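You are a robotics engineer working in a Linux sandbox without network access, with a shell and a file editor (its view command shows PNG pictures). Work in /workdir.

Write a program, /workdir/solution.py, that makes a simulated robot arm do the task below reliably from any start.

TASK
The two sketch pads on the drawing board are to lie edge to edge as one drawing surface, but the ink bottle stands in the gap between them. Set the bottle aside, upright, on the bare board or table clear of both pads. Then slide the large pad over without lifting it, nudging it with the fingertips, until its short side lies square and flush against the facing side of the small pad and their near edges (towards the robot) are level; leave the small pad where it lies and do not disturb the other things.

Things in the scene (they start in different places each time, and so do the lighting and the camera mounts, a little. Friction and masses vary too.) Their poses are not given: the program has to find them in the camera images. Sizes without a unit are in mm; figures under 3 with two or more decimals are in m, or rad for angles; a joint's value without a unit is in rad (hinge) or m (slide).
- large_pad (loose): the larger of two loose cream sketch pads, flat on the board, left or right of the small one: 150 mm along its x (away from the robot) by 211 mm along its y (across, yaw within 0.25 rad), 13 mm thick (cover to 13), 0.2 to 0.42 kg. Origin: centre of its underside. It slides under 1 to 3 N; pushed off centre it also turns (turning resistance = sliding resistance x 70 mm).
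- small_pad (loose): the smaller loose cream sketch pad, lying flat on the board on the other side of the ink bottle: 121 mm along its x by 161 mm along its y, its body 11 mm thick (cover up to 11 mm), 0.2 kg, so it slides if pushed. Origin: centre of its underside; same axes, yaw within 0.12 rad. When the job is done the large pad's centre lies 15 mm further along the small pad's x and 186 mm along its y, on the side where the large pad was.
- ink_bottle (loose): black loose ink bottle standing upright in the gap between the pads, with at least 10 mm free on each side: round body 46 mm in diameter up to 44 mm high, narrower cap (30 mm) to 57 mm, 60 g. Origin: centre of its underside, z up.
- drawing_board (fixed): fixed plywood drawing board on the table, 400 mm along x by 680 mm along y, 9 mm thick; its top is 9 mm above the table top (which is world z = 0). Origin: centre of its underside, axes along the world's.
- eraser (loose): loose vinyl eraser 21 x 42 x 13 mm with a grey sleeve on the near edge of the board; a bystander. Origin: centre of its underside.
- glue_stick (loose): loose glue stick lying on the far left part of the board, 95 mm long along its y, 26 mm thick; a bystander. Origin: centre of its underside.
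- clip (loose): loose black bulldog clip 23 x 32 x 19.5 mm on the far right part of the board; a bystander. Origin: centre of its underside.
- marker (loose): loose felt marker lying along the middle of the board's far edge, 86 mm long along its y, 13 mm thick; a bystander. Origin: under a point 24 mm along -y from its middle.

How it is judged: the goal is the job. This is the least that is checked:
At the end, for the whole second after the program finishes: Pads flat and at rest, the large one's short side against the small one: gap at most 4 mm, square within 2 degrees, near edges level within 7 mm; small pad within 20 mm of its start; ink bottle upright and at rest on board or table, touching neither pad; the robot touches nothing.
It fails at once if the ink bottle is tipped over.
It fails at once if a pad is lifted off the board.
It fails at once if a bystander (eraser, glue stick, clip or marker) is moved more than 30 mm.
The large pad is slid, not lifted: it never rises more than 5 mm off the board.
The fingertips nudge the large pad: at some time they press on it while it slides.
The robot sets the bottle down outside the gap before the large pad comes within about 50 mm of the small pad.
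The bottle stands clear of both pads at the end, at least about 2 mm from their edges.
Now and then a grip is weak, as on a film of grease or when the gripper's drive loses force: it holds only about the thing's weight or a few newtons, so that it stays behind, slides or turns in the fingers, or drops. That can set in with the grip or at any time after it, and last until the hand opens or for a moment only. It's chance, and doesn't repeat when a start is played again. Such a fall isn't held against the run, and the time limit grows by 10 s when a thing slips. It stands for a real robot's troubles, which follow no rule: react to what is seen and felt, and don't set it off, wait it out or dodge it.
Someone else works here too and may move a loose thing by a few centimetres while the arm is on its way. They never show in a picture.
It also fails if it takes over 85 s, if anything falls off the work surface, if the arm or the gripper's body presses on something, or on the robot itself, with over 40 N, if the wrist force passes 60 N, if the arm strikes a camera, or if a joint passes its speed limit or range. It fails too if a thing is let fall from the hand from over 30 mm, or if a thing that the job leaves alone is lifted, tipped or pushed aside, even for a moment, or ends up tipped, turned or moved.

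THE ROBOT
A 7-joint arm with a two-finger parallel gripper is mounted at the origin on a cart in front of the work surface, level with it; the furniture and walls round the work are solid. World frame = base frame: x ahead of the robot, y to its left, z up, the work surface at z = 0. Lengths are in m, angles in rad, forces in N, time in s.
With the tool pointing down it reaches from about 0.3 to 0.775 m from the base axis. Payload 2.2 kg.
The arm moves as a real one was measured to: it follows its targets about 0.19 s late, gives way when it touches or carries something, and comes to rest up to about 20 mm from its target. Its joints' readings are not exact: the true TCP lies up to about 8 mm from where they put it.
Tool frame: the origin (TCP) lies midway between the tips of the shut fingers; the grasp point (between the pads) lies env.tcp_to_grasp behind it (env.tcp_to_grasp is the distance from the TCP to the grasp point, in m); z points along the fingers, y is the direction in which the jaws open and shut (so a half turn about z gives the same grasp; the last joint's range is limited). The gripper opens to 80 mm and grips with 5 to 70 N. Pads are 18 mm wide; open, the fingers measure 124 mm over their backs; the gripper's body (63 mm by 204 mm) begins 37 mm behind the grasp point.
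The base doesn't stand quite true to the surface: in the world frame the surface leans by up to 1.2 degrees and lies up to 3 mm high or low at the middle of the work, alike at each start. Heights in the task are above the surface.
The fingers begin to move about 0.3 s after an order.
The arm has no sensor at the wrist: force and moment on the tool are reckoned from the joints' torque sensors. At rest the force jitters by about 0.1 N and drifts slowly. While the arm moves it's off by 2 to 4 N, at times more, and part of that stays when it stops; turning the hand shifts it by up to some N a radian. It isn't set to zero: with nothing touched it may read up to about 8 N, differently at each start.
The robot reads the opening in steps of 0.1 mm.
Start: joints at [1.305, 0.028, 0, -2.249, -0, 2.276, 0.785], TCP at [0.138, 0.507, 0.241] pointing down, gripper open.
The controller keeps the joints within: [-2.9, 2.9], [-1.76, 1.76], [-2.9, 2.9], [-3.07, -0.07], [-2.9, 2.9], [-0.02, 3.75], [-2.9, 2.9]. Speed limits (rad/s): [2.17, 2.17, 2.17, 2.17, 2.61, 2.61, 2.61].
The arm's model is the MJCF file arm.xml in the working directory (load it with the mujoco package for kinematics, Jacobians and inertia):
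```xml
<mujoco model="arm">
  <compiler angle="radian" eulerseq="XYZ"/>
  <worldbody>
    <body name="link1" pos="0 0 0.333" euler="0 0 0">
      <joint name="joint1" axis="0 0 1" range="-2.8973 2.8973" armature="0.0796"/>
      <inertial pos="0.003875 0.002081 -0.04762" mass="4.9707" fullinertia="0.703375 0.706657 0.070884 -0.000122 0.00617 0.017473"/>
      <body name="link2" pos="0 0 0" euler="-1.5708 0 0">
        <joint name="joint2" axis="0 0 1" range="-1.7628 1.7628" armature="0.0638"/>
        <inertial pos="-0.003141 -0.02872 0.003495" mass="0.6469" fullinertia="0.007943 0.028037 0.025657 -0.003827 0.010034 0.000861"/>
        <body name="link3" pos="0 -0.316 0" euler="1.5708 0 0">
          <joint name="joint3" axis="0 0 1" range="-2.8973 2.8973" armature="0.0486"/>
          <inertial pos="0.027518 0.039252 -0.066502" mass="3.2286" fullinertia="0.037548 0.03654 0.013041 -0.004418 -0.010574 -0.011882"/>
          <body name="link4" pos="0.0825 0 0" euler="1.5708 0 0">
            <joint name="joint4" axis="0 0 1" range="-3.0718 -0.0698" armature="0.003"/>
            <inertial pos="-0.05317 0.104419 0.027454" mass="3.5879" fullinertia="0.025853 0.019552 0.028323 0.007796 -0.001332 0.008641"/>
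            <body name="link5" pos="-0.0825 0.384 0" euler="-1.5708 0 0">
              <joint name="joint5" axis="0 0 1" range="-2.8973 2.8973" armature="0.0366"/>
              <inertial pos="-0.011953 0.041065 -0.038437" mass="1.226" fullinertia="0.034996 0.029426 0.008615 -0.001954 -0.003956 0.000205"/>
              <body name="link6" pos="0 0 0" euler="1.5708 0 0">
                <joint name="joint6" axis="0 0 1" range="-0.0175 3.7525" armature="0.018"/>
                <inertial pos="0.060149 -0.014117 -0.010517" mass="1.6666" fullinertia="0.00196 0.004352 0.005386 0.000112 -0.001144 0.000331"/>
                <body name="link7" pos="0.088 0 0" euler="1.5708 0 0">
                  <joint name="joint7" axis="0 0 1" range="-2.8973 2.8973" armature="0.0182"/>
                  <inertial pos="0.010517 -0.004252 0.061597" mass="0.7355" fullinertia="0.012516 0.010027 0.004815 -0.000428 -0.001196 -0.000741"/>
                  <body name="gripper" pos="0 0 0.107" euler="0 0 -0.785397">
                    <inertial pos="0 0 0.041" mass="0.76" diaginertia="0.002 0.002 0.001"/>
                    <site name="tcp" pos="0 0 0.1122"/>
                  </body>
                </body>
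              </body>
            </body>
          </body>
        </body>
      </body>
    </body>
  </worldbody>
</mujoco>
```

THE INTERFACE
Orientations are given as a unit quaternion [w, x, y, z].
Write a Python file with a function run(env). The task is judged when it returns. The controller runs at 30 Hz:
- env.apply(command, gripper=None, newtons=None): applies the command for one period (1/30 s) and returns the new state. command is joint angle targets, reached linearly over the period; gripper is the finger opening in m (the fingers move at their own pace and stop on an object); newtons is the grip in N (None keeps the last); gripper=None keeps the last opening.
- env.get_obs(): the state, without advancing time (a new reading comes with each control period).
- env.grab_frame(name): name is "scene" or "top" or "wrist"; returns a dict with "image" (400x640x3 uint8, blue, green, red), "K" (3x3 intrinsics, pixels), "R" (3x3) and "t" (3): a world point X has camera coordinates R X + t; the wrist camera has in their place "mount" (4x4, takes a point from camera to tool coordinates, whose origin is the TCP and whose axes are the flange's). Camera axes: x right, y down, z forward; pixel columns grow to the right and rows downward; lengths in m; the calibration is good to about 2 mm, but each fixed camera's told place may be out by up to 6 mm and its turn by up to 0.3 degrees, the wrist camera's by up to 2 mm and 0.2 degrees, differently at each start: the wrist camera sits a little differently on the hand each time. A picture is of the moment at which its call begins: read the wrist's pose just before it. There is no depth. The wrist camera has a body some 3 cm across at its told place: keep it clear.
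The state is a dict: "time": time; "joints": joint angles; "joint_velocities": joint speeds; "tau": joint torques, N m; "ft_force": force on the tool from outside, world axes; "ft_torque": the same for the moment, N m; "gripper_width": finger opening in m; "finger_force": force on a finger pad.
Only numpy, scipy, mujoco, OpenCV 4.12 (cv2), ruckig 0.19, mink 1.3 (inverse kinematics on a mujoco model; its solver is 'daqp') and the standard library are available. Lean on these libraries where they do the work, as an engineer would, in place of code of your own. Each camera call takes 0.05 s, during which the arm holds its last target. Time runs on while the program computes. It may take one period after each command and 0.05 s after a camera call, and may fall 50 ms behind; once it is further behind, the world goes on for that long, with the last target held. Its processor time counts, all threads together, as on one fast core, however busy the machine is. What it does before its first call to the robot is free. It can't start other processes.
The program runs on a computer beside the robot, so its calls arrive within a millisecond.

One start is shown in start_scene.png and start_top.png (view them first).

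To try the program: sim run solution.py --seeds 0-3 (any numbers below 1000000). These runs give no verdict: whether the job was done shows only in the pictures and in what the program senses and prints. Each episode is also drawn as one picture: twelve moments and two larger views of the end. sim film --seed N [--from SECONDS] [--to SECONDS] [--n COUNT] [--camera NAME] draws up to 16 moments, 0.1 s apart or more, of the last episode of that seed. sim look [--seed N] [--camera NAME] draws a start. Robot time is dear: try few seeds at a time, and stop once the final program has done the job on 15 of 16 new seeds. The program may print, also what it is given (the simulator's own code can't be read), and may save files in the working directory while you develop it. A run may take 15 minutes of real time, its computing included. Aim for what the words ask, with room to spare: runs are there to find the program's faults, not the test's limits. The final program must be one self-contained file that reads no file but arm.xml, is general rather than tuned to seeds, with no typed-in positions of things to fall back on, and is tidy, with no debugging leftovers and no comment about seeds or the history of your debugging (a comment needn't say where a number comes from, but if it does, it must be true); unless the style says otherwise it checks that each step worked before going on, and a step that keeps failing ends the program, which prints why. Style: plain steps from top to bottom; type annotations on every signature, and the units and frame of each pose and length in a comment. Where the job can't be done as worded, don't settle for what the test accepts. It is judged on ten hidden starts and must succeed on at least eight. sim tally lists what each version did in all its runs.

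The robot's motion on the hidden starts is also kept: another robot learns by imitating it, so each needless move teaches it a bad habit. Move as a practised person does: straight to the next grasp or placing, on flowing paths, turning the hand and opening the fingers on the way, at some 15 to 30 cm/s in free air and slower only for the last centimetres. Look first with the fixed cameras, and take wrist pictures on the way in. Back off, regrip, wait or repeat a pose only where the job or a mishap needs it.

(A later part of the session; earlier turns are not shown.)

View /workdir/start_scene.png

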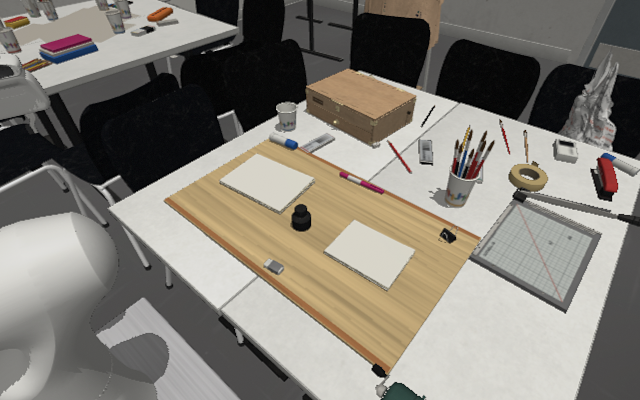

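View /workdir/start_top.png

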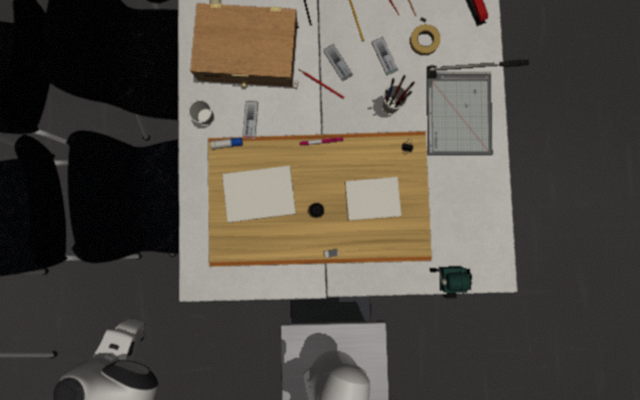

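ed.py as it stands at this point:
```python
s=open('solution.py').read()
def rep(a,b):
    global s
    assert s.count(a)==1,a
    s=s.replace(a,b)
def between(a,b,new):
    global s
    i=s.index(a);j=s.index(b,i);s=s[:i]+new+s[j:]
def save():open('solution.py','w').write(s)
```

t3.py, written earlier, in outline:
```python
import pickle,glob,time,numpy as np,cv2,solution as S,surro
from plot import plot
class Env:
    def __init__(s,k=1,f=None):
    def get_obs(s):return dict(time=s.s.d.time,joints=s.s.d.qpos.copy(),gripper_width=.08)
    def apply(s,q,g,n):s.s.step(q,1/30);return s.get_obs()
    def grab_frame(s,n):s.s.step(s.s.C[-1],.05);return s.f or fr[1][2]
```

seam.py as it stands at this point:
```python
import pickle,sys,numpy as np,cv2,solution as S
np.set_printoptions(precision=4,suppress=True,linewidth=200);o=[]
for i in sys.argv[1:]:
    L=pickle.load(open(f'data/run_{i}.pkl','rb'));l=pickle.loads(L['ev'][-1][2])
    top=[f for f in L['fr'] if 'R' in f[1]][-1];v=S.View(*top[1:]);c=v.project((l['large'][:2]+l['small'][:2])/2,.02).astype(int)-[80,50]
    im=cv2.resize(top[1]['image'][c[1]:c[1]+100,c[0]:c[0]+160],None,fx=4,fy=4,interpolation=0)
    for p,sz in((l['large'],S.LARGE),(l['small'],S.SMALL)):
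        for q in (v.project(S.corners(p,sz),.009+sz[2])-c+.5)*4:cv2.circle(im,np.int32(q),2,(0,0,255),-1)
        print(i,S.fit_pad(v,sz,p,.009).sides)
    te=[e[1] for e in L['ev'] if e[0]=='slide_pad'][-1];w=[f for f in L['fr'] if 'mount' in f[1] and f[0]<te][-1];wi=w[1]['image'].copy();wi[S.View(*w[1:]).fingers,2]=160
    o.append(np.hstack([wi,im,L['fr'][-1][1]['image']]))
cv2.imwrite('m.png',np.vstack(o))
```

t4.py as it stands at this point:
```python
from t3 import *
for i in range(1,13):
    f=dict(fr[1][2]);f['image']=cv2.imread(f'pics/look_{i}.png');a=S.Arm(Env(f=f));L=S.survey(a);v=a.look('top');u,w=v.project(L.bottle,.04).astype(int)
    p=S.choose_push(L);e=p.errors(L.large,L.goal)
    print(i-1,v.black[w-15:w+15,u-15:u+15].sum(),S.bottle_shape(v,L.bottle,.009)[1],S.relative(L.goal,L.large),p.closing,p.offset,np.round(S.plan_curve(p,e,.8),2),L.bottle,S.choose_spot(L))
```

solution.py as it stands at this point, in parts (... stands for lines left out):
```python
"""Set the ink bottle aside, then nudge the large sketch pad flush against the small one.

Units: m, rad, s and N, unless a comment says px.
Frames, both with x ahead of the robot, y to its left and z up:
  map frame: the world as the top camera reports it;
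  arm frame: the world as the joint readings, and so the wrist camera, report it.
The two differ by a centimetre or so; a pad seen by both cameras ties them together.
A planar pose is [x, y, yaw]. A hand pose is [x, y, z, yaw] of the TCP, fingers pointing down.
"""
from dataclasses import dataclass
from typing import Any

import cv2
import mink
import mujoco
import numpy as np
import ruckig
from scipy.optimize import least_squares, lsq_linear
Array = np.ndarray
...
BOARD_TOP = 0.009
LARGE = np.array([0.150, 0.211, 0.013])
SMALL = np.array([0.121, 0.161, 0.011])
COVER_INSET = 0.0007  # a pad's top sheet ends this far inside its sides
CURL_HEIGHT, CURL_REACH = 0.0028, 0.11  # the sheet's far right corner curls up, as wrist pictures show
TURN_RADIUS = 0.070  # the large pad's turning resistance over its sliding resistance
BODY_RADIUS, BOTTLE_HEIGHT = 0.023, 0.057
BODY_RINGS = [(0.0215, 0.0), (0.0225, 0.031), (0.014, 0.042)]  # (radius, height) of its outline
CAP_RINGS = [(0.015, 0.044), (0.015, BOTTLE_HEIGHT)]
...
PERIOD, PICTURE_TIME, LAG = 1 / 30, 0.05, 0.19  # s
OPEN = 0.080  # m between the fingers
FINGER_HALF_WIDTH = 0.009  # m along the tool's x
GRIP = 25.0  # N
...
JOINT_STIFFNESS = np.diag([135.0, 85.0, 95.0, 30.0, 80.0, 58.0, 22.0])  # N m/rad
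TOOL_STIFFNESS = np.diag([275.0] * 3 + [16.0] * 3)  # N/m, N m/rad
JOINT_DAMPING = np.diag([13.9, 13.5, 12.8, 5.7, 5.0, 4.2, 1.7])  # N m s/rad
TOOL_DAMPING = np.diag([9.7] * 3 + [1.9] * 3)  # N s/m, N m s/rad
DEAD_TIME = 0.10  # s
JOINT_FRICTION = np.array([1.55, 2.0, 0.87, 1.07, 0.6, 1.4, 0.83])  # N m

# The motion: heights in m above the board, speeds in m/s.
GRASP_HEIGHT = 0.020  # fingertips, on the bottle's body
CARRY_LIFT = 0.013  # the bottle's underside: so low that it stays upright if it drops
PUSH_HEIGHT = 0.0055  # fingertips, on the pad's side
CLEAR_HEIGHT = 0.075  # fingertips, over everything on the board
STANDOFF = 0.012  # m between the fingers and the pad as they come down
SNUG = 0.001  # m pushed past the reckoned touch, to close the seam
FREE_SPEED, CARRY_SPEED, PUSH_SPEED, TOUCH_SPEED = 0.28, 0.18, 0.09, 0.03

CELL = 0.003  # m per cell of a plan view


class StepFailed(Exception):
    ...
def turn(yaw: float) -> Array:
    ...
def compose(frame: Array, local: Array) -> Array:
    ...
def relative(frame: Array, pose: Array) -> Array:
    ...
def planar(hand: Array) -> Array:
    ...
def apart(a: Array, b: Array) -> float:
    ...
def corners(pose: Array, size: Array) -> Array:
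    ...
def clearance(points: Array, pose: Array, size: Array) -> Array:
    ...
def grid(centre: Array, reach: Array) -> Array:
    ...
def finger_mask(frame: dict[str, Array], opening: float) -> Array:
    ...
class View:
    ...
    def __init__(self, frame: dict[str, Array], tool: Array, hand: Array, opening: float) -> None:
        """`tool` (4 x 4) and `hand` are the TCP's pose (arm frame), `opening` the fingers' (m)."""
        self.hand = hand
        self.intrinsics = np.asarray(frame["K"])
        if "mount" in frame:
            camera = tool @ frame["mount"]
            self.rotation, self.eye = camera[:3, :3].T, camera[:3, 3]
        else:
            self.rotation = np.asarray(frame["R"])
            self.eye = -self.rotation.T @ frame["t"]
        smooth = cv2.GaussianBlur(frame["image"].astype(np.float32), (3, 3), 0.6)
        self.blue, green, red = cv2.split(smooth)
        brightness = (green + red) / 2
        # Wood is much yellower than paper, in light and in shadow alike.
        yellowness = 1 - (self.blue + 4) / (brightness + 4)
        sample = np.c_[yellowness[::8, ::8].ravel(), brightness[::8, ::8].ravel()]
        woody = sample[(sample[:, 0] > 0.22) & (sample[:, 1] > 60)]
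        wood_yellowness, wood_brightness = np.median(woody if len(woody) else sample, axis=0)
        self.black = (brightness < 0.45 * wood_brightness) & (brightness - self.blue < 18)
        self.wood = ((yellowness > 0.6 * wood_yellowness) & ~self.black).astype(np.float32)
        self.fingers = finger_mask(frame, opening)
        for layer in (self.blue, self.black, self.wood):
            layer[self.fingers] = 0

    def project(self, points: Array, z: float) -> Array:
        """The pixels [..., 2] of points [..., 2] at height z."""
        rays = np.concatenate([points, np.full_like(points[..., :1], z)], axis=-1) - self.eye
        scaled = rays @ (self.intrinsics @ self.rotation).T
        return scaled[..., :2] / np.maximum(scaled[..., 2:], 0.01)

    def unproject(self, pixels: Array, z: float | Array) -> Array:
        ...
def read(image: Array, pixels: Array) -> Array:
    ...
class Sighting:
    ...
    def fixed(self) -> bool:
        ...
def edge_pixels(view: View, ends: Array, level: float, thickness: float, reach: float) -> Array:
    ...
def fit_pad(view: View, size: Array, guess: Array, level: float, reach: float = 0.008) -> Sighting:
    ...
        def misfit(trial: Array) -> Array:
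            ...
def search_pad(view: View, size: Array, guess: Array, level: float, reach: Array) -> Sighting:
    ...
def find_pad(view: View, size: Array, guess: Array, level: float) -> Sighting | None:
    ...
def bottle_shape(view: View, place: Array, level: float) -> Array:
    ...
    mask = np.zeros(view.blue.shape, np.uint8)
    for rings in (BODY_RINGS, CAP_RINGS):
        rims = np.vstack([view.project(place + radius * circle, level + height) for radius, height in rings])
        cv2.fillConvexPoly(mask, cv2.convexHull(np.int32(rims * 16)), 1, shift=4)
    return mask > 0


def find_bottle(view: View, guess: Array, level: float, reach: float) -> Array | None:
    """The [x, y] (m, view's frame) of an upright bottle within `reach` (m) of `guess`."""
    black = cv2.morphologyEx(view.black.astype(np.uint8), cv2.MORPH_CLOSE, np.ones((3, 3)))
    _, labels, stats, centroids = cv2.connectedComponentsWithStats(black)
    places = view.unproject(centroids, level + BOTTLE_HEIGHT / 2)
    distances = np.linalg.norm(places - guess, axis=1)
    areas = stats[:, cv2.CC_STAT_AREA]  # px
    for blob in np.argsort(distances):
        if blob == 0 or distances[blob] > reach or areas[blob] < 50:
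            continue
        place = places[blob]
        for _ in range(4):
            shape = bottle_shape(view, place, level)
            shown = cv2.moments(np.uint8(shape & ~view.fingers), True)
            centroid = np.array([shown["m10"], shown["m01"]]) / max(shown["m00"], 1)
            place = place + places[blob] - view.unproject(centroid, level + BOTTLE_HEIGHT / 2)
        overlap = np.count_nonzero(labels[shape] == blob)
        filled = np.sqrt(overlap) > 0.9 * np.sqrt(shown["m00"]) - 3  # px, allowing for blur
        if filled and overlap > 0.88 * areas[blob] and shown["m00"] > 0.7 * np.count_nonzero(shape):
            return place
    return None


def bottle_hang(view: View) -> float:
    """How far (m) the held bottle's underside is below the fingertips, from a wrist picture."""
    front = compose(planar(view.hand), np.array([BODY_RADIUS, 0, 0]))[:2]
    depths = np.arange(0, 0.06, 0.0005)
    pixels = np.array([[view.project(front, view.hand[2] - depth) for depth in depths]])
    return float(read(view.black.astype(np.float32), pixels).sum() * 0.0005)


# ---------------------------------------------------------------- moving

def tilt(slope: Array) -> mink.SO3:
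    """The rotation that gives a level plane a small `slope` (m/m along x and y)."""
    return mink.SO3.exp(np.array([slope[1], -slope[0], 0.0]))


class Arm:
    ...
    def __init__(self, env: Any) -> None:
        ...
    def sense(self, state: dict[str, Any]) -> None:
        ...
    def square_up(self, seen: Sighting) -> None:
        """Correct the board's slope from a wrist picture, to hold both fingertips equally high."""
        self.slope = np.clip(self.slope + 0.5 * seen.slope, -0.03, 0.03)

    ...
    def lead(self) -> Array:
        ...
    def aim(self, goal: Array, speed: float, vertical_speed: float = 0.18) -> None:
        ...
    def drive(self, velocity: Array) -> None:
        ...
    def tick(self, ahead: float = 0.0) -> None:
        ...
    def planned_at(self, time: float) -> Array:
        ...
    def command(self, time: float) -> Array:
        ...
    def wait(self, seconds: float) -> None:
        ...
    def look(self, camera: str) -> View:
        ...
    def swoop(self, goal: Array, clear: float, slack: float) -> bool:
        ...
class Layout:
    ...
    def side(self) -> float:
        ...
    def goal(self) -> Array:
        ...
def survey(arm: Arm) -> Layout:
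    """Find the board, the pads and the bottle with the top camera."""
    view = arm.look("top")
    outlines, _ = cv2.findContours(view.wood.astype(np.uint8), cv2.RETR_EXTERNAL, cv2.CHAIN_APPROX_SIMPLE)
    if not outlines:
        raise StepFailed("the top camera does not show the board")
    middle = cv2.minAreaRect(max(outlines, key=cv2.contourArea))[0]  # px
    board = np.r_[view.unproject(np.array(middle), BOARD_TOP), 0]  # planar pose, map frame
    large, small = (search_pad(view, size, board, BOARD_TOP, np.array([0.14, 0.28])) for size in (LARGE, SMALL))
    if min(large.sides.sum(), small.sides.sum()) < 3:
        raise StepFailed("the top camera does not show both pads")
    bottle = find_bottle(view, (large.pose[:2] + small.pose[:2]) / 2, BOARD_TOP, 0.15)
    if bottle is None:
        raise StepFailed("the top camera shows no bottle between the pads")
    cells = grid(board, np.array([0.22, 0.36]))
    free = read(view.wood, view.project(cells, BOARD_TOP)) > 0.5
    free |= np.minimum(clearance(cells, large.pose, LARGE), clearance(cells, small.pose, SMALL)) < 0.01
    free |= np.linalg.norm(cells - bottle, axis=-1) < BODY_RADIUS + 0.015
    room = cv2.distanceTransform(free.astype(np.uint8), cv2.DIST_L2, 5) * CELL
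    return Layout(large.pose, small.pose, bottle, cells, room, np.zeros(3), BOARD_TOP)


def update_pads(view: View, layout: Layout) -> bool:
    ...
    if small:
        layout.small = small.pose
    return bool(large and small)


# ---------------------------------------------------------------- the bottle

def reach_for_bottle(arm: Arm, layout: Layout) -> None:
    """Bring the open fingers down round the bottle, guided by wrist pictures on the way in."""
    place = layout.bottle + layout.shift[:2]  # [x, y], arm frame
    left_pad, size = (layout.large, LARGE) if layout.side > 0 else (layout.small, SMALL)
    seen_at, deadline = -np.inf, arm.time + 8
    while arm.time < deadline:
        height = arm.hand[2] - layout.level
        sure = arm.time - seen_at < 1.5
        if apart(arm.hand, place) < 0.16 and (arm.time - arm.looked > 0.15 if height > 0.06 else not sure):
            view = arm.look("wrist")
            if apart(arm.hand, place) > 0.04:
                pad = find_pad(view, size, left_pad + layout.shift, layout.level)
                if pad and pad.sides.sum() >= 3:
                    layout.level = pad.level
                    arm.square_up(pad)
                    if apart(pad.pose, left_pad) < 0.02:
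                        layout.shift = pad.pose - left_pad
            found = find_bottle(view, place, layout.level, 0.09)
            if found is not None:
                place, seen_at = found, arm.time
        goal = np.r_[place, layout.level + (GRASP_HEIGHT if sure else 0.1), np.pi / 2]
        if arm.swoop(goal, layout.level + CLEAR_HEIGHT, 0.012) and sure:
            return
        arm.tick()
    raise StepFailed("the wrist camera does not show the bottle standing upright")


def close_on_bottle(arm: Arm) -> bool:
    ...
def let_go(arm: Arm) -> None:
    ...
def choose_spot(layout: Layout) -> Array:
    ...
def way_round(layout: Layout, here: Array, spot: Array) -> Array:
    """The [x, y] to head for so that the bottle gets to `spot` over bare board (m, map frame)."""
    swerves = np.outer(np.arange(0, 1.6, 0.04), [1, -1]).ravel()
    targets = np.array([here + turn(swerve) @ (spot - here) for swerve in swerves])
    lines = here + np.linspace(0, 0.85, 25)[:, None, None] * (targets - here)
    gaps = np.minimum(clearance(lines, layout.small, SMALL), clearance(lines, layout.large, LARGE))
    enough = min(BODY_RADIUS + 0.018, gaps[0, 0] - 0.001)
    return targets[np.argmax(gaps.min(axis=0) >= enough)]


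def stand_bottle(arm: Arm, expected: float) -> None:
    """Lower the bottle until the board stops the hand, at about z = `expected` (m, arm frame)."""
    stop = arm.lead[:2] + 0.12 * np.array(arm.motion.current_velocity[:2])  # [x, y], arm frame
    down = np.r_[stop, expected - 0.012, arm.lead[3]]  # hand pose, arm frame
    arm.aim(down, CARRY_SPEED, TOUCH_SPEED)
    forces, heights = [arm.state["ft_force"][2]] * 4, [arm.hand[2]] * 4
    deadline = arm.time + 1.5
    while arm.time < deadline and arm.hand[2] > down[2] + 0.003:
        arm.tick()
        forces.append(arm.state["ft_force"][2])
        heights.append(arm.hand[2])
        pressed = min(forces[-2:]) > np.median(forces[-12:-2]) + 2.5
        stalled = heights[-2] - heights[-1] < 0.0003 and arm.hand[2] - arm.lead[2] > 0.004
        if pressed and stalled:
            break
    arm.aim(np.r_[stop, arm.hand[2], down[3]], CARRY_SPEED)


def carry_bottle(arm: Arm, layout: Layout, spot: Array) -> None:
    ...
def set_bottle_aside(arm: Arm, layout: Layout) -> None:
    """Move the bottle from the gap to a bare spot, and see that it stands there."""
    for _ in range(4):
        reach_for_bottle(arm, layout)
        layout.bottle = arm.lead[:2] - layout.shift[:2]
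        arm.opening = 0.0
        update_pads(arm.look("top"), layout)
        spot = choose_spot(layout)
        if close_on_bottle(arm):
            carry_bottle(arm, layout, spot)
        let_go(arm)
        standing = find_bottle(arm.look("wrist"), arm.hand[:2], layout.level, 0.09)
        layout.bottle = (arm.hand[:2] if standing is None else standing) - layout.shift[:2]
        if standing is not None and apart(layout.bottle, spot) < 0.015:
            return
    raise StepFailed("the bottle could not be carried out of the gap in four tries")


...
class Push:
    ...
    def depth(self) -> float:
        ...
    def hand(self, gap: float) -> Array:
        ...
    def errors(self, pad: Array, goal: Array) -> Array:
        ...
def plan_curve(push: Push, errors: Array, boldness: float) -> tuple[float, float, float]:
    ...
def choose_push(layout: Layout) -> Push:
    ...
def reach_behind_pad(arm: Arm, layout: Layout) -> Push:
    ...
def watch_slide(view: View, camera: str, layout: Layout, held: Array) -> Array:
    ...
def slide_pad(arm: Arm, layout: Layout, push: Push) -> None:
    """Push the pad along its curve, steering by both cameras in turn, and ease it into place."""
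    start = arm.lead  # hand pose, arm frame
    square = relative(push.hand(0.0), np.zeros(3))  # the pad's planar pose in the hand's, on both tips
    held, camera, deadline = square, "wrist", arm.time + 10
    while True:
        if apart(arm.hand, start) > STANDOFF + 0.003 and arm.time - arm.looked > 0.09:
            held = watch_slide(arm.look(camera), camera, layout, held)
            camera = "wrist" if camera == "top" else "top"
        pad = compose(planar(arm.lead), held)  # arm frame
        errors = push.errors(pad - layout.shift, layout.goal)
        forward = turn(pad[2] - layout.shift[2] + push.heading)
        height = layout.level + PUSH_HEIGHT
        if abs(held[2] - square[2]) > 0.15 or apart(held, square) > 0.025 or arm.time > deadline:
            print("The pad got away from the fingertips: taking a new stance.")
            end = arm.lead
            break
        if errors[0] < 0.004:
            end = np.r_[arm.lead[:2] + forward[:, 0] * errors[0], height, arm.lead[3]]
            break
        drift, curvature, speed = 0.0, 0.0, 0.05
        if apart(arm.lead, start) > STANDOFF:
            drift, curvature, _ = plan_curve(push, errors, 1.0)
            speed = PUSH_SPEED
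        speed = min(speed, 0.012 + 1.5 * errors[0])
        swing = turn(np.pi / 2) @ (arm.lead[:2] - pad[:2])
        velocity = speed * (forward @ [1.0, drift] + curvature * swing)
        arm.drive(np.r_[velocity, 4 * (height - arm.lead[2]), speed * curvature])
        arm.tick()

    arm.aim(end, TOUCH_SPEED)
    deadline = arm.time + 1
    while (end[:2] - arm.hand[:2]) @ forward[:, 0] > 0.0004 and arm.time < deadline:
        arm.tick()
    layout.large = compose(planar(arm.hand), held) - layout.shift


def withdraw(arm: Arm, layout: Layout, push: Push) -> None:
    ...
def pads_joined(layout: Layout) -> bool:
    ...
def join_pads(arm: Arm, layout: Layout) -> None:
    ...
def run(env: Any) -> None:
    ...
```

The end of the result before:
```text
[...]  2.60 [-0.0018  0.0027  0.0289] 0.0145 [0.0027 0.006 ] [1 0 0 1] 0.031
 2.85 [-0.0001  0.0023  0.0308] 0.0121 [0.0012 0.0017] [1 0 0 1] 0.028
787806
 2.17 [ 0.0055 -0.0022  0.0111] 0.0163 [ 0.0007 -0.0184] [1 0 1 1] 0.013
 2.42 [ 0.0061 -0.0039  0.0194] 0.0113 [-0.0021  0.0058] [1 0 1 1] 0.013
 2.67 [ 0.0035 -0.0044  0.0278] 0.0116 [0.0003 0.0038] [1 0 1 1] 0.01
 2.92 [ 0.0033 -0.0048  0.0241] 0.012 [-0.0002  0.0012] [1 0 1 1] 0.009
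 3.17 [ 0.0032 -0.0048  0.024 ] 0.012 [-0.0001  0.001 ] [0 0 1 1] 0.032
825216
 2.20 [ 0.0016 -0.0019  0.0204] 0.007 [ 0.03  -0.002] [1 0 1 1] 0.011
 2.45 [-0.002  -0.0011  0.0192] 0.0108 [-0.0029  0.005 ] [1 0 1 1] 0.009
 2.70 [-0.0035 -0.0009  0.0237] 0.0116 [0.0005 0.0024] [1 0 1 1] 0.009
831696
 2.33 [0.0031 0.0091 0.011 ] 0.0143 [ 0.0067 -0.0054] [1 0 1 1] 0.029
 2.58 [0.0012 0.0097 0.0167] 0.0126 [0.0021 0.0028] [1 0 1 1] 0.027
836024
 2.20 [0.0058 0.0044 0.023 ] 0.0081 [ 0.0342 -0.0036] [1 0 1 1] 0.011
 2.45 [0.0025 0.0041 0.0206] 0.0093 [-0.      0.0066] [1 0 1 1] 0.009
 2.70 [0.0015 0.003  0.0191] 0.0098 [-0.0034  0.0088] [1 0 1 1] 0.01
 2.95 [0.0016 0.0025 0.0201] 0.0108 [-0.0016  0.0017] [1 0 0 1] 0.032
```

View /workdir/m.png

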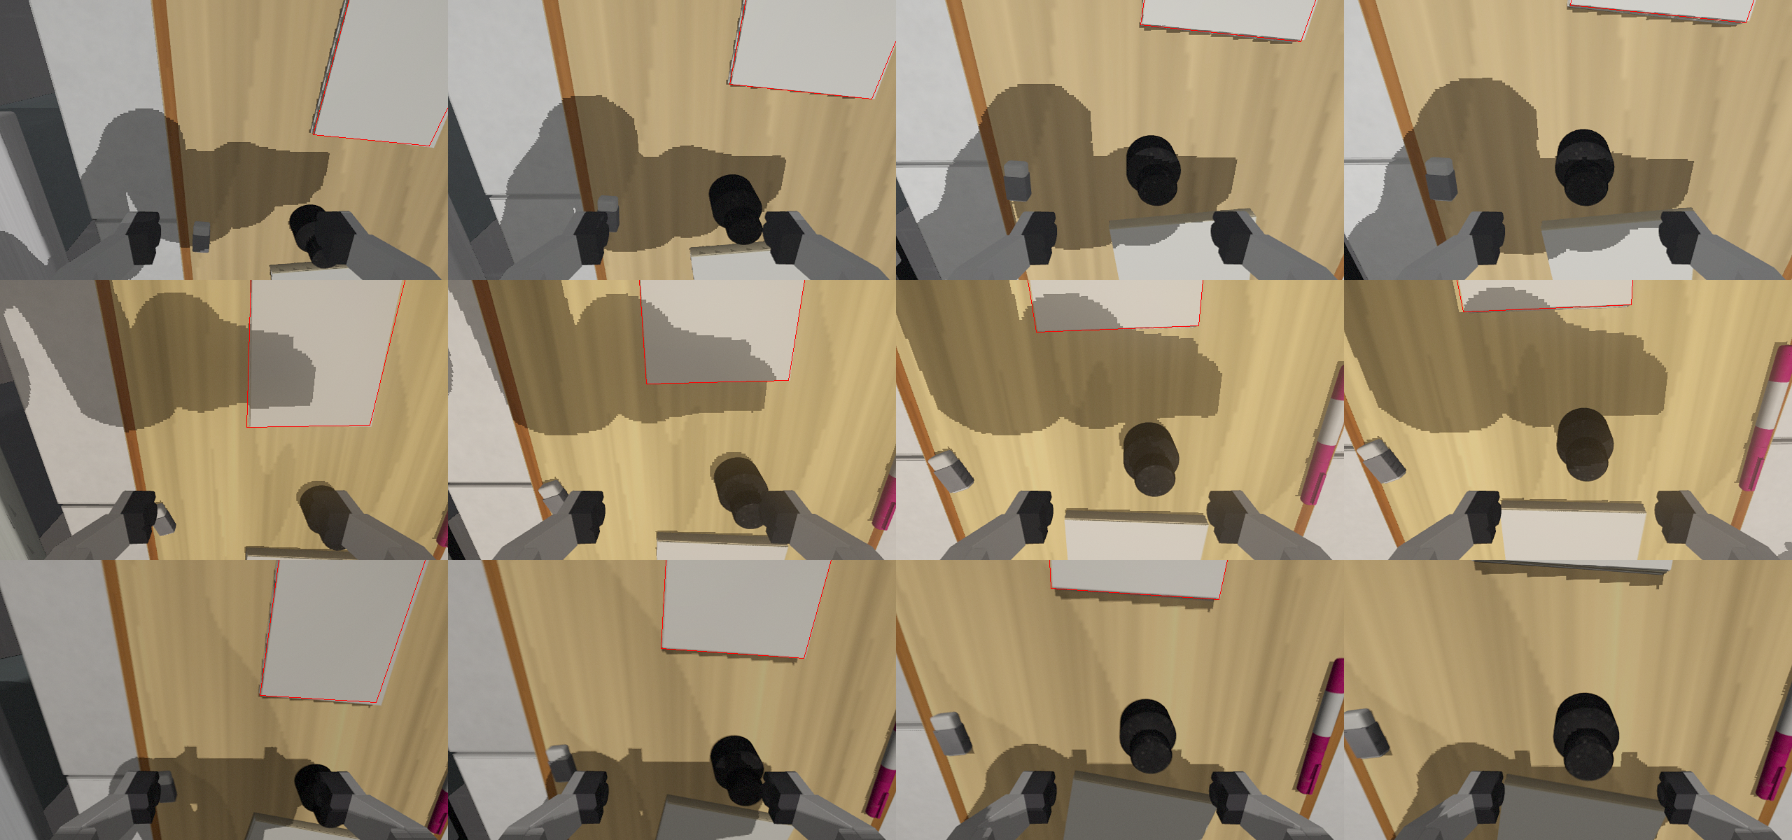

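```bash
cd /workdir; python - <<'E'
from ed import *
between("        self.blue, green, red = cv2.split","    def project",'''        self.blue, green, self.red = cv2.split(smooth)
        brightness = (green + self.red) / 2
        # Wood is much yellower than paper, in light and in shadow alike.
        yellowness = 1 - (self.blue + 4) / (brightness + 4)
        sample = yellowness[::8, ::8]
        woody = sample[(sample > 0.22) & (brightness[::8, ::8] > 45)]
        threshold = 0.6 * np.median(woody) if woody.size else 1.0
        self.wood = ((yellowness > threshold) & (brightness > 30)).astype(np.float32)
        self.fingers = finger_mask(frame, opening)
        self.blue[self.fingers] = self.wood[self.fingers] = 0

''')
between("def find_bottle","# ---------------------------------------------------------------- moving",'''def match_bottle(view: View, dark: Array, guess: Array, level: float, reach: float) -> tuple[float, Array]:
    """How well (0 to 1) a blob of the mask `dark` matches an upright bottle, and that bottle's [x, y].

    Only blobs within `reach` of `guess` count; the board is at z = level (m, view's frame).
    """
    _, labels, stats, centroids = cv2.connectedComponentsWithStats(np.uint8(dark & ~view.fingers))
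    middle = level + BOTTLE_HEIGHT / 2
    places = view.unproject(centroids, middle)
    areas = stats[:, cv2.CC_STAT_AREA]  # px
    size = areas / max(np.count_nonzero(bottle_shape(view, guess, level)), 1)
    likely = (np.linalg.norm(places - guess, axis=1) < reach) & (size > 0.4) & (size < 2.5)
    best = (0.0, guess)
    for blob in np.flatnonzero(likely):
        place = places[blob]
        for _ in range(3):
            shape = bottle_shape(view, place, level)
            shown = cv2.moments(np.uint8(shape & ~view.fingers), True)
            centroid = np.array([shown["m10"], shown["m01"]]) / max(shown["m00"], 1)
            place = place + places[blob] - view.unproject(centroid, middle)
        overlap = np.count_nonzero(labels[shape] == blob)
        match = overlap / (areas[blob] + shown["m00"] - overlap)
        if match > best[0] and shown["m00"] > 0.7 * np.count_nonzero(shape):
            best = (match, place)
    return best


def find_bottle(view: View, guess: Array, level: float, reach: float) -> Array | None:
    """The [x, y] (m, view's frame) of an upright bottle within `reach` (m) of `guess`.

    Glare lightens the bottle and shadow darkens its surroundings, so several grey levels are tried.
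    """
    matches = [match_bottle(view, view.red < grey, guess, level, reach) for grey in (42, 58, 80, 110)]
    match, place = max(matches, key=lambda pair: pair[0])
    return place if match > 0.72 else None


def bottle_hang(view: View) -> float:
    """How far (m) the held bottle's side reaches below the fingertips, from a wrist picture."""
    front = compose(planar(view.hand), np.array([BODY_RINGS[0][0], 0, 0]))[:2]  # [x, y], arm frame
    depths = np.arange(-0.003, 0.06, 0.0005)
    red = read(view.red, np.array([[view.project(front, view.hand[2] - depth) for depth in depths]]))[0]
    return float(depths[np.argmax(red > np.median(red[:8]) + 22)])


''')
between("    left_pad, size =","        goal = np.r_[place, layout.level",'''    levels: list[float] = []  # the board's z as each good picture gave it, arm frame
    seen_at, deadline = -np.inf, arm.time + 8
    while arm.time < deadline:
        sure = arm.time - seen_at < 1.5
        due = arm.time - arm.looked > 0.12 if arm.hand[2] > layout.level + 0.055 else not sure
        if due and apart(arm.hand, place) < 0.14:
            view = arm.look("wrist")
            levels += sight_pad_in_passing(arm, layout, view)
            layout.level = float(np.median(levels or [layout.level]))
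            found = find_bottle(view, place, layout.level, 0.09)
            if found is not None:
                place, seen_at, sure = found, arm.time, True
''')
rep("def reach_for_bottle",'''def sight_pad_in_passing(arm: Arm, layout: Layout, view: View) -> list[float]:
    """Tie the frames together by the pad nearest the wrist camera; list the board's z (m) if seen."""
    pose, size = min([(layout.large, LARGE), (layout.small, SMALL)],
                     key=lambda pad: clearance(view.hand[:2] - [0, 0.02], *pad))
    if abs(view.hand[0] - pose[0]) > 0.09:
        return []
    seen = find_pad(view, size, pose + layout.shift, layout.level)
    if not seen or seen.sides.sum() < 3:
        return []
    arm.square_up(seen)
    if apart(seen.pose, pose) < 0.02:  # any further, and the pad itself has been moved
        layout.shift = seen.pose - pose
    return [seen.level]


def reach_for_bottle''')
rep('''    deadline = arm.time + 1
    while (end[:2] - arm.hand[:2]) @ forward[:, 0] > 0.0004''','''    deadline = arm.time + 0.3
    while (end[:2] - arm.hand[:2]) @ forward[:, 0] > 0.001''')
rep("SNUG = 0.001 ","SNUG = 0.0015 ")
rep("        self.slope = np.clip(self.slope + 0.5 * seen.slope, -0.03, 0.03)","        self.slope = np.clip(self.slope + 0.6 * seen.slope, -0.03, 0.03)")
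between("    gaps = np.minimum(clearance(lines","\n\ndef stand_bottle",'''    room = read(layout.room, (lines - layout.cells[0, 0])[..., ::-1] / CELL)
    gaps = np.min([room, clearance(lines, layout.small, SMALL), clearance(lines, layout.large, LARGE)], axis=0)
    enough = min(BODY_RADIUS + 0.018, gaps[0, 0] - 0.001, gaps[-1, 0] + 0.005)
    return targets[np.argmax(np.minimum(gaps.min(axis=0), enough) - 0.005 * np.abs(swerves))]
''')
rep("from dataclasses import dataclass\n","from dataclasses import dataclass\nfrom operator import itemgetter\n")
rep("key=lambda pair: pair[0]","key=itemgetter(0)")
between("    pose, size = min([(layout.large","    if abs(view.hand[0]","""    pads = [(layout.large, LARGE), (layout.small, SMALL)]
    watched = compose(planar(view.hand), np.array([-0.02, 0, 0]))[:2]  # [x, y], arm frame
    pose, size = pads[int(np.argmin([clearance(watched, *pad) for pad in pads]))]
""")
rep("by the pad nearest the wrist camera","by the pad in the wrist picture")
save()
E
cat > t10.py <<'E'
from t3 import *
for i in (836024,818266,787806,825216,831696):
    L=pickle.load(open(f'data/run_{i}.pkl','rb'));E={e[0]:(e[1],pickle.loads(e[2])) for e in L['ev']};a=S.Arm(Env(f=L['fr'][0][1]));l=S.survey(a);print(i,l.bottle)
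    for t,*f in L['fr']:
        if 'R' in f[0] or t>E['let_go'][0]+.1:continue
        v=S.View(*f);t0=time.time();lv=S.sight_pad_in_passing(a,l,v) if t<3.5 else '';lev=.011 if t<6.5 else .007
        print('  %.2f'%t,np.array(lv),S.find_bottle(v,v.hand[:2],lev,.15),round(time.time()-t0,3),np.round([S.match_bottle(v,v.red<g,v.hand[:2],lev,.15)[0] for g in(42,58,80,110)],2),round(S.bottle_hang(v),4))
for i in range(1,13):
    f=dict(fr[1][2]);f['image']=cv2.imread(f'pics/look_{i}.png');a=S.Arm(Env(f=f));l=S.survey(a);v=a.look('top');sp=S.choose_spot(l);p=l.bottle;g=[]
    while S.apart(p,sp)>.004 and len(g)<200:
        d=S.way_round(l,p,sp)-p;p=p+d/np.linalg.norm(d)*.004;g.append([min(S.clearance(p,l.small,S.SMALL),S.clearance(p,l.large,S.LARGE)),S.read(l.room,(p-l.cells[0,0])[None,None,::-1]/.003)[0,0]])
    print(i,np.round([S.match_bottle(v,v.red<g,l.bottle,.009,.15)[0] for g in(42,58,80,110)],2),sp,len(g)*4,round(S.apart(sp,l.bottle),3),np.min(g,0))
E
python t10.py
```

```text
836024 [0.5819 0.043 ]
  2.20 [0.0081] None 0.02 [0.   0.   0.   0.15] -0.003
  2.45 [0.0092] [0.5878 0.0491] 0.024 [0.7  0.93 0.94 0.95] -0.003
  2.70 [0.01] [0.5874 0.0474] 0.023 [0.82 0.94 0.96 0.96] 0.0495
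  2.95 [] [0.5878 0.0468] 0.045 [0.95 0.96 0.96 0.97] -0.003
  4.08  [0.5872 0.0469] 0.01 [0.96 0.96 0.95 0.96] 0.013
  4.33  [0.5885 0.0451] 0.01 [0.95 0.95 0.95 0.95] 0.0125
  4.58  [0.588 0.035] 0.011 [0.92 0.92 0.92 0.92] 0.0125
  4.83  [0.5685 0.0214] 0.01 [0.91 0.91 0.91 0.89] 0.012
  5.08  [0.5293 0.0089] 0.01 [0.91 0.91 0.91 0.87] 0.012
  5.33  [ 0.4848 -0.0036] 0.012 [0.92 0.92 0.92 0.92] 0.012
  5.58  [ 0.4444 -0.0221] 0.012 [0.92 0.92 0.92 0.91] 0.012
  5.83  [ 0.4216 -0.0505] 0.011 [0.92 0.92 0.92 0.92] 0.012
  7.98  [ 0.4006 -0.0791] 0.013 [0.94 0.94 0.94 0.95] 0.0115
818266 [0.5075 0.0279]
  2.10 [] None 0.013 [0.   0.   0.2  0.54] 0.052
  2.35 [] [0.5123 0.0331] 0.012 [0.96 0.97 0.97 0.42] 0.0475
  2.60 [] [0.5112 0.0323] 0.047 [0.94 0.96 0.97 0.43] 0.0465
  2.85 [] [0.5112 0.0315] 0.046 [0.91 0.96 0.97 0.96] 0.026
  3.10 [] [0.5111 0.0314] 0.049 [0.95 0.96 0.96 0.61] 0.0495
  4.27  [0.5103 0.0317] 0.014 [0.96 0.96 0.96 0.93] 0.014
  4.52  [0.5115 0.0302] 0.012 [0.96 0.96 0.96 0.93] 0.014
  4.77  [0.5098 0.0238] 0.013 [0.93 0.92 0.92 0.85] 0.014
  5.02  [0.4902 0.0378] 0.014 [0.91 0.91 0.9  0.8 ] 0.014
  5.27  [0.4538 0.0541] 0.013 [0.91 0.91 0.9  0.88] 0.014
  5.52  [0.4125 0.0727] 0.015 [0.92 0.92 0.88 0.49] 0.014
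  6.87  [0.391  0.0945] 0.01 [0.96 0.96 0.85 0.  ] 0.014
787806 [0.5564 0.0443]
  2.17 [0.0151] None 0.021 [0.   0.   0.   0.33] -0.003
  2.42 [0.0113] [0.5677 0.0396] 0.02 [0.   0.53 0.96 0.97] -0.003
  2.67 [0.0107] [0.5661 0.0394] 0.019 [0.   0.53 0.96 0.97] 0.0425
  2.92 [0.0097] [0.5659 0.0388] 0.02 [0.   0.73 0.97 0.97] -0.003
  3.17 [0.0097] [0.5659 0.0386] 0.016 [0.   0.72 0.97 0.97] -0.003
  3.42 [] [0.5662 0.0383] 0.04 [0.   0.88 0.97 0.97] 0.051
  4.66  [0.5635 0.0377] 0.011 [0.92 0.96 0.96 0.96] 0.016
  4.91  [0.5643 0.0369] 0.011 [0.93 0.96 0.96 0.96] 0.016
  5.16  [0.5634 0.0304] 0.011 [0.9  0.94 0.94 0.94] 0.016
  5.41  [0.5448 0.0425] 0.011 [0.92 0.92 0.92 0.91] 0.016
  5.66  [0.5081 0.0629] 0.013 [0.91 0.91 0.91 0.91] 0.016
  5.91  [0.4671 0.0853] 0.013 [0.92 0.93 0.92 0.92] 0.016
  6.16  [0.4365 0.1131] 0.011 [0.89 0.93 0.92 0.92] 0.016
  7.64  [0.4054 0.1772] 0.012 [0.94 0.96 0.96 0.95] 0.0165
825216 [0.5516 0.0225]
  2.20 [] None 0.004 [0. 0. 0. 0.] -0.003
  2.45 [0.0108] [0.5541 0.0269] 0.018 [0.95 0.95 0.96 0.  ] -0.003
  2.70 [] [0.5533 0.0268] 0.043 [0.94 0.96 0.97 0.14] 0.009
  2.95 [0.0087] [0.5531 0.0268] 0.045 [0.94 0.96 0.97 0.27] -0.003
  4.02  [0.5521 0.0261] 0.012 [0.95 0.96 0.96 0.95] 0.0145
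  4.27  [0.5532 0.0247] 0.012 [0.96 0.96 0.96 0.94] 0.0145
  4.52  [0.5521 0.0174] 0.012 [0.92 0.92 0.88 0.83] 0.0145
  4.77  [0.5329 0.0327] 0.013 [0.91 0.91 0.88 0.81] 0.0145
  5.02  [0.4972 0.0545] 0.013 [0.91 0.91 0.91 0.81] 0.0145
  5.27  [0.457  0.0771] 0.014 [0.92 0.92 0.92 0.82] 0.0145
  5.52  [0.4188 0.0985] 0.012 [0.92 0.92 0.92 0.82] 0.0145
  6.90  [0.3809 0.1339] 0.012 [0.95 0.96 0.86 0.82] 0.0145
831696 [0.5053 0.0346]
  2.08 [] None 0.018 [0.   0.   0.17 0.46] -0.003
  2.33 [] [0.5129 0.0424] 0.011 [0.66 0.96 0.97 0.  ] -0.003
  2.58 [] [0.5096 0.0446] 0.047 [0.96 0.96 0.97 0.4 ] 0.0535
  2.83 [0.0091] [0.5099 0.0436] 0.045 [0.97 0.97 0.97 0.5 ] -0.003
  3.08 [] [0.5102 0.0436] 0.046 [0.96 0.97 0.97 0.51] -0.003
  4.24  [0.5094 0.0437] 0.011 [0.95 0.96 0.95 0.95] 0.014
  4.49  [0.5109 0.0418] 0.011 [0.95 0.96 0.96 0.96] 0.014
  4.74  [0.5088 0.034 ] 0.011 [0.92 0.92 0.91 0.55] 0.014
  4.99  [0.489  0.0483] 0.011 [0.92 0.92 0.91 0.37] 0.014
  5.24  [0.4537 0.068 ] 0.011 [0.92 0.92 0.92 0.  ] 0.014
  6.69  [0.3969 0.1107] 0.011 [0.95 0.96 0.95 0.95] 0.014
1 [0.71 0.79 0.9  0.92] [0.3792 0.0781] 132 0.133 [0.0748 0.0457]
2 [0.73 0.82 0.93 0.91] [0.4252 0.187 ] 212 0.209 [0.0382 0.0725]
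3 [0.66 0.76 0.8  0.73] [0.4198 0.1761] 208 0.208 [0.0388 0.0765]
4 [0.66 0.73 0.84 0.93] [0.4036 0.0984] 128 0.128 [0.0726 0.0498]
5 [0.72 0.77 0.89 0.95] [ 0.3751 -0.0266] 124 0.124 [0.0747 0.045 ]
6 [0.67 0.73 0.81 0.92] [ 0.4012 -0.081 ] 224 0.22 [0.0374 0.056 ]
7 [0.   0.69 0.81 0.96] [ 0.3936 -0.0315] 204 0.206 [0.0725 0.0469]
8 [0.71 0.77 0.9  0.97] [0.418  0.2171] 208 0.207 [0.0393 0.0634]
9 [0.63 0.72 0.81 0.93] [0.373  0.1364] 156 0.159 [0.0438 0.0471]
10 [0.68 0.77 0.85 0.92] [ 0.3976 -0.1127] 172 0.172 [0.0401 0.0638]
11 [0.   0.6  0.72 0.88] [ 0.3943 -0.0142] 192 0.193 [0.0603 0.0442]
Traceback (most recent call last):
  File "/workdir/t10.py", line 9, in <module>
    f=dict(fr[1][2]);f['image']=cv2.imread(f'pics/look_{i}.png');a=S.Arm(Env(f=f));l=S.survey(a);v=a.look('top');sp=S.choose_spot(l);p=l.bottle;g=[]
                                                                                     ~~~~~~~~^^^
  File "/workdir/solution.py", line 491, in survey
    raise StepFailed("the top camera does not show both pads")
solution.StepFailed: the top camera does not show both pads
```

```bash
cd /workdir; cat > t11.py <<'E'
from t3 import *
o=[];ep=S.edge_pixels;last=[]
def e2(*a):
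    r=ep(*a);last.append(r);return r
S.edge_pixels=e2
for i,ts in ((818266,(2.6,2.85,3.1)),(825216,(2.7,)),(831696,(2.58,3.08))):
    L=pickle.load(open(f'data/run_{i}.pkl','rb'));l=pickle.loads(L['ev'][0][2])
    for t,*f in L['fr']:
        if round(t,2) not in ts:continue
        v=S.View(*f);im=f[0]['image'].copy();im[v.wood>0,1]+=25
        for sz,p in((S.LARGE,l['large']),(S.SMALL,l['small'])):
            s=S.fit_pad(v,sz,p,.009);print(i,t,s.pose-p,round(s.level,4),s.slope,s.sides*1,[len(x) for x in last[-8:]])
            for q in np.vstack(last[-4:]):cv2.circle(im,np.int32(q+.5),1,(0,0,255))
        o.append(im)
cv2.imwrite('m.png',cv2.resize(np.vstack([np.hstack(o[i:i+2]) for i in (0,2,4)]),None,fx=1.3,fy=1.3))
E
python t11.py
```

View /workdir/m.png

```text
818266 2.6 [0.0079 0.0034 0.0303] 0.0098 [ 0.0351 -0.0003] [0 1 1 0] [0, 50, 29, 0, 0, 47, 29, 0]
818266 2.6 [-0.0018  0.0027  0.0289] 0.0145 [0.0027 0.006 ] [1 0 0 1] [12, 0, 6, 57, 11, 0, 4, 57]
818266 2.85 [0.0076 0.0013 0.0303] 0.0091 [0.0319 0.002 ] [0 1 1 0] [0, 54, 24, 0, 0, 52, 25, 0]
818266 2.85 [-0.0001  0.0023  0.0308] 0.0121 [0.0012 0.0017] [1 0 0 1] [5, 0, 0, 57, 5, 0, 0, 57]
818266 3.1 [0.0053 0.0004 0.0001] 0.0098 [0.004  0.0005] [0 1 1 0] [0, 44, 9, 0, 0, 42, 8, 0]
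818266 3.1 [0. 0. 0.] 0.009 [0. 0.] [0 0 0 0] [0, 42, 8, 0, 5, 0, 0, 51]
825216 2.7 [ 0.0039 -0.001   0.0229] 0.0095 [ 0.0111 -0.0011] [0 1 1 0] [0, 65, 39, 0, 0, 64, 37, 0]
825216 2.7 [-0.0035 -0.0009  0.0237] 0.0116 [0.0005 0.0024] [1 0 1 1] [10, 0, 5, 57, 10, 0, 6, 57]
831696 2.575 [-0.001   0.0077  0.0079] 0.0107 [-0.     -0.0033] [0 1 0 0] [0, 67, 0, 0, 0, 66, 0, 0]
831696 2.575 [0.0016 0.     0.0117] 0.0133 [0.0019 0.0014] [1 0 1 0] [8, 0, 12, 0, 10, 0, 12, 0]
831696 3.075 [-0.0009  0.0066  0.0057] 0.0106 [ 0.0001 -0.0031] [0 1 0 0] [1, 57, 0, 0, 0, 59, 0, 0]
831696 3.075 [0.002 0.009 0.009] 0.0098 [0.0003 0.0005] [0 0 0 1] [3, 0, 6, 12, 0, 0, 4, 54]
```

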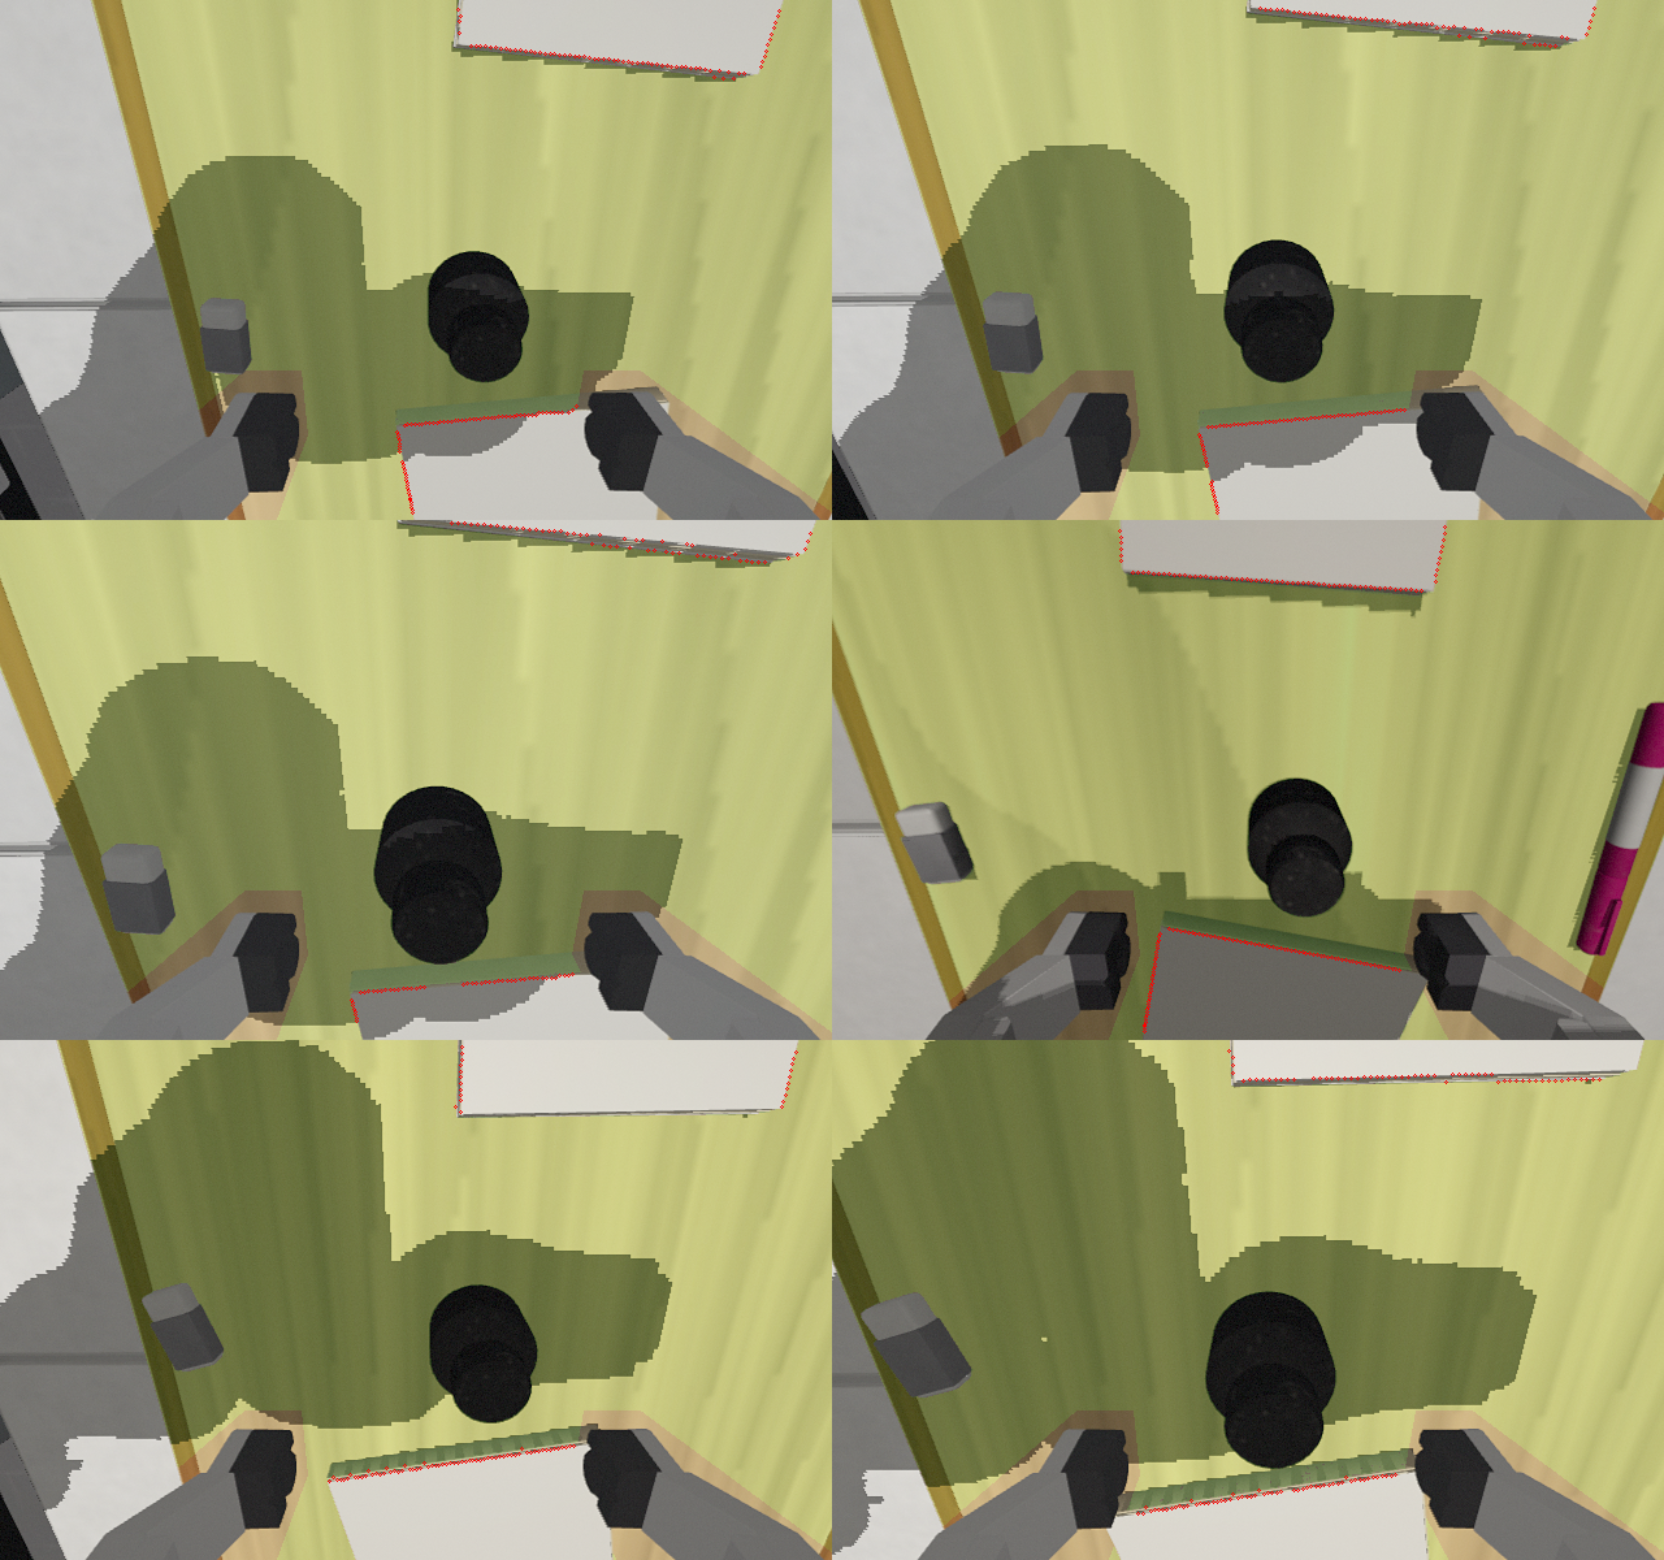

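```bash
cd /workdir; python - <<'E'
from ed import *
between("def match_bottle","def bottle_hang",'''def match_bottle(view: View, dark: Array, guess: Array, level: float, reach: float) -> tuple[float, Array]:
    """How well (0 to 1) a blob of the mask `dark` matches an upright bottle, and where its foot is.

    Only blobs within `reach` of the [x, y] `guess` count. The foot's [x, y] assumes a board at
    z = `level`; its z is judged from the blob's size (all in m, view's frame).
    """
    _, labels, stats, centroids = cv2.connectedComponentsWithStats(np.uint8(dark & ~view.fingers))
    middle = level + BOTTLE_HEIGHT / 2
    places = view.unproject(centroids, middle)
    areas = stats[:, cv2.CC_STAT_AREA]  # px
    size = areas / max(np.count_nonzero(bottle_shape(view, guess, level)), 1)
    likely = (np.linalg.norm(places - guess, axis=1) < reach) & (size > 0.4) & (size < 2.5)
    best = (0.0, np.r_[guess, level])
    for blob in np.flatnonzero(likely):
        place = places[blob]
        for _ in range(3):
            shape = bottle_shape(view, place, level)
            shown = cv2.moments(np.uint8(shape & ~view.fingers), True)
            centroid = np.array([shown["m10"], shown["m01"]]) / max(shown["m00"], 1)
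            place = place + places[blob] - view.unproject(centroid, middle)
        overlap = np.count_nonzero(labels[shape] == blob)
        match = overlap / (areas[blob] + shown["m00"] - overlap)
        if match > best[0] and shown["m00"] > 0.8 * np.count_nonzero(shape):
            nearer = (view.eye[2] - middle) * (1 - np.sqrt(shown["m00"] / areas[blob]))
            best = (match, np.r_[place, level + nearer])
    return best


def find_bottle(view: View, guess: Array, level: float, reach: float) -> Array | None:
    """The foot [x, y, z] (m, view's frame) of an upright bottle within `reach` (m) of `guess`.

    Glare lightens the bottle and shadow darkens its surroundings, so several grey levels are tried.
    """
    matches = [match_bottle(view, view.red < grey, guess, level, reach) for grey in (42, 58, 80, 110)]
    match, foot = max(matches, key=itemgetter(0))
    return foot if match > 0.75 else None


''')
between("def sight_pad_in_passing","def reach_for_bottle","")
between("            view = arm.look(\"wrist\")\n            levels +=","        goal = np.r_[place, layout.level",'''            foot = find_bottle(arm.look("wrist"), place, layout.level, 0.09)
            if foot is not None:
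                place, seen_at, sure = foot[:2], arm.time, True
                if high:
                    levels.append(foot[2])
                    layout.level = float(np.median(levels[-3:]))
''')
rep("    levels: list[float] = []  # the board's z as each good picture gave it, arm frame","    levels = [layout.level]  # the board's z as each picture gave it, arm frame")
rep("""        due = arm.time - arm.looked > 0.12 if arm.hand[2] > layout.level + 0.055 else not sure
""","""        high = arm.hand[2] > layout.level + 0.055
        due = arm.time - arm.looked > 0.12 if high else not sure
""")
rep("0.012) and sure:\n            return\n","0.012) and sure:\n            if apart(place, layout.bottle) < 0.016:  # any further, and the bottle has been moved\n                layout.shift[:2] = place - layout.bottle\n            layout.bottle = place - layout.shift[:2]\n            return\n")
rep("        layout.bottle = arm.lead[:2] - layout.shift[:2]\n","")
rep("cells - bottle, axis","cells - bottle[:2], axis");rep("small.pose, bottle, cells","small.pose, bottle[:2], cells")
rep("(arm.hand[:2] if standing is None else standing) -","(arm.hand if standing is None else standing)[:2] -")
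rep("a pad seen by both cameras","a thing seen by both cameras")
save()
E
cat > t10.py <<'E'
from t3 import *
for i in (836024,818266,787806,825216,831696):
    L=pickle.load(open(f'data/run_{i}.pkl','rb'))
    print(np.array([b[2] for t,*f in L['fr'] if 'mount' in f[0] and t<3.5 and (b:=S.find_bottle(S.View(*f),f[2][:2],.009,.15)) is not None]))
E
python t10.py
```

```text
[0.0074 0.0091 0.009 ]
[0.0089 0.0086 0.009  0.0094]
[0.0079 0.0103 0.0093 0.0093 0.0095]
[0.0086 0.0091 0.0085]
[0.0092 0.0078 0.009  0.0091]
```

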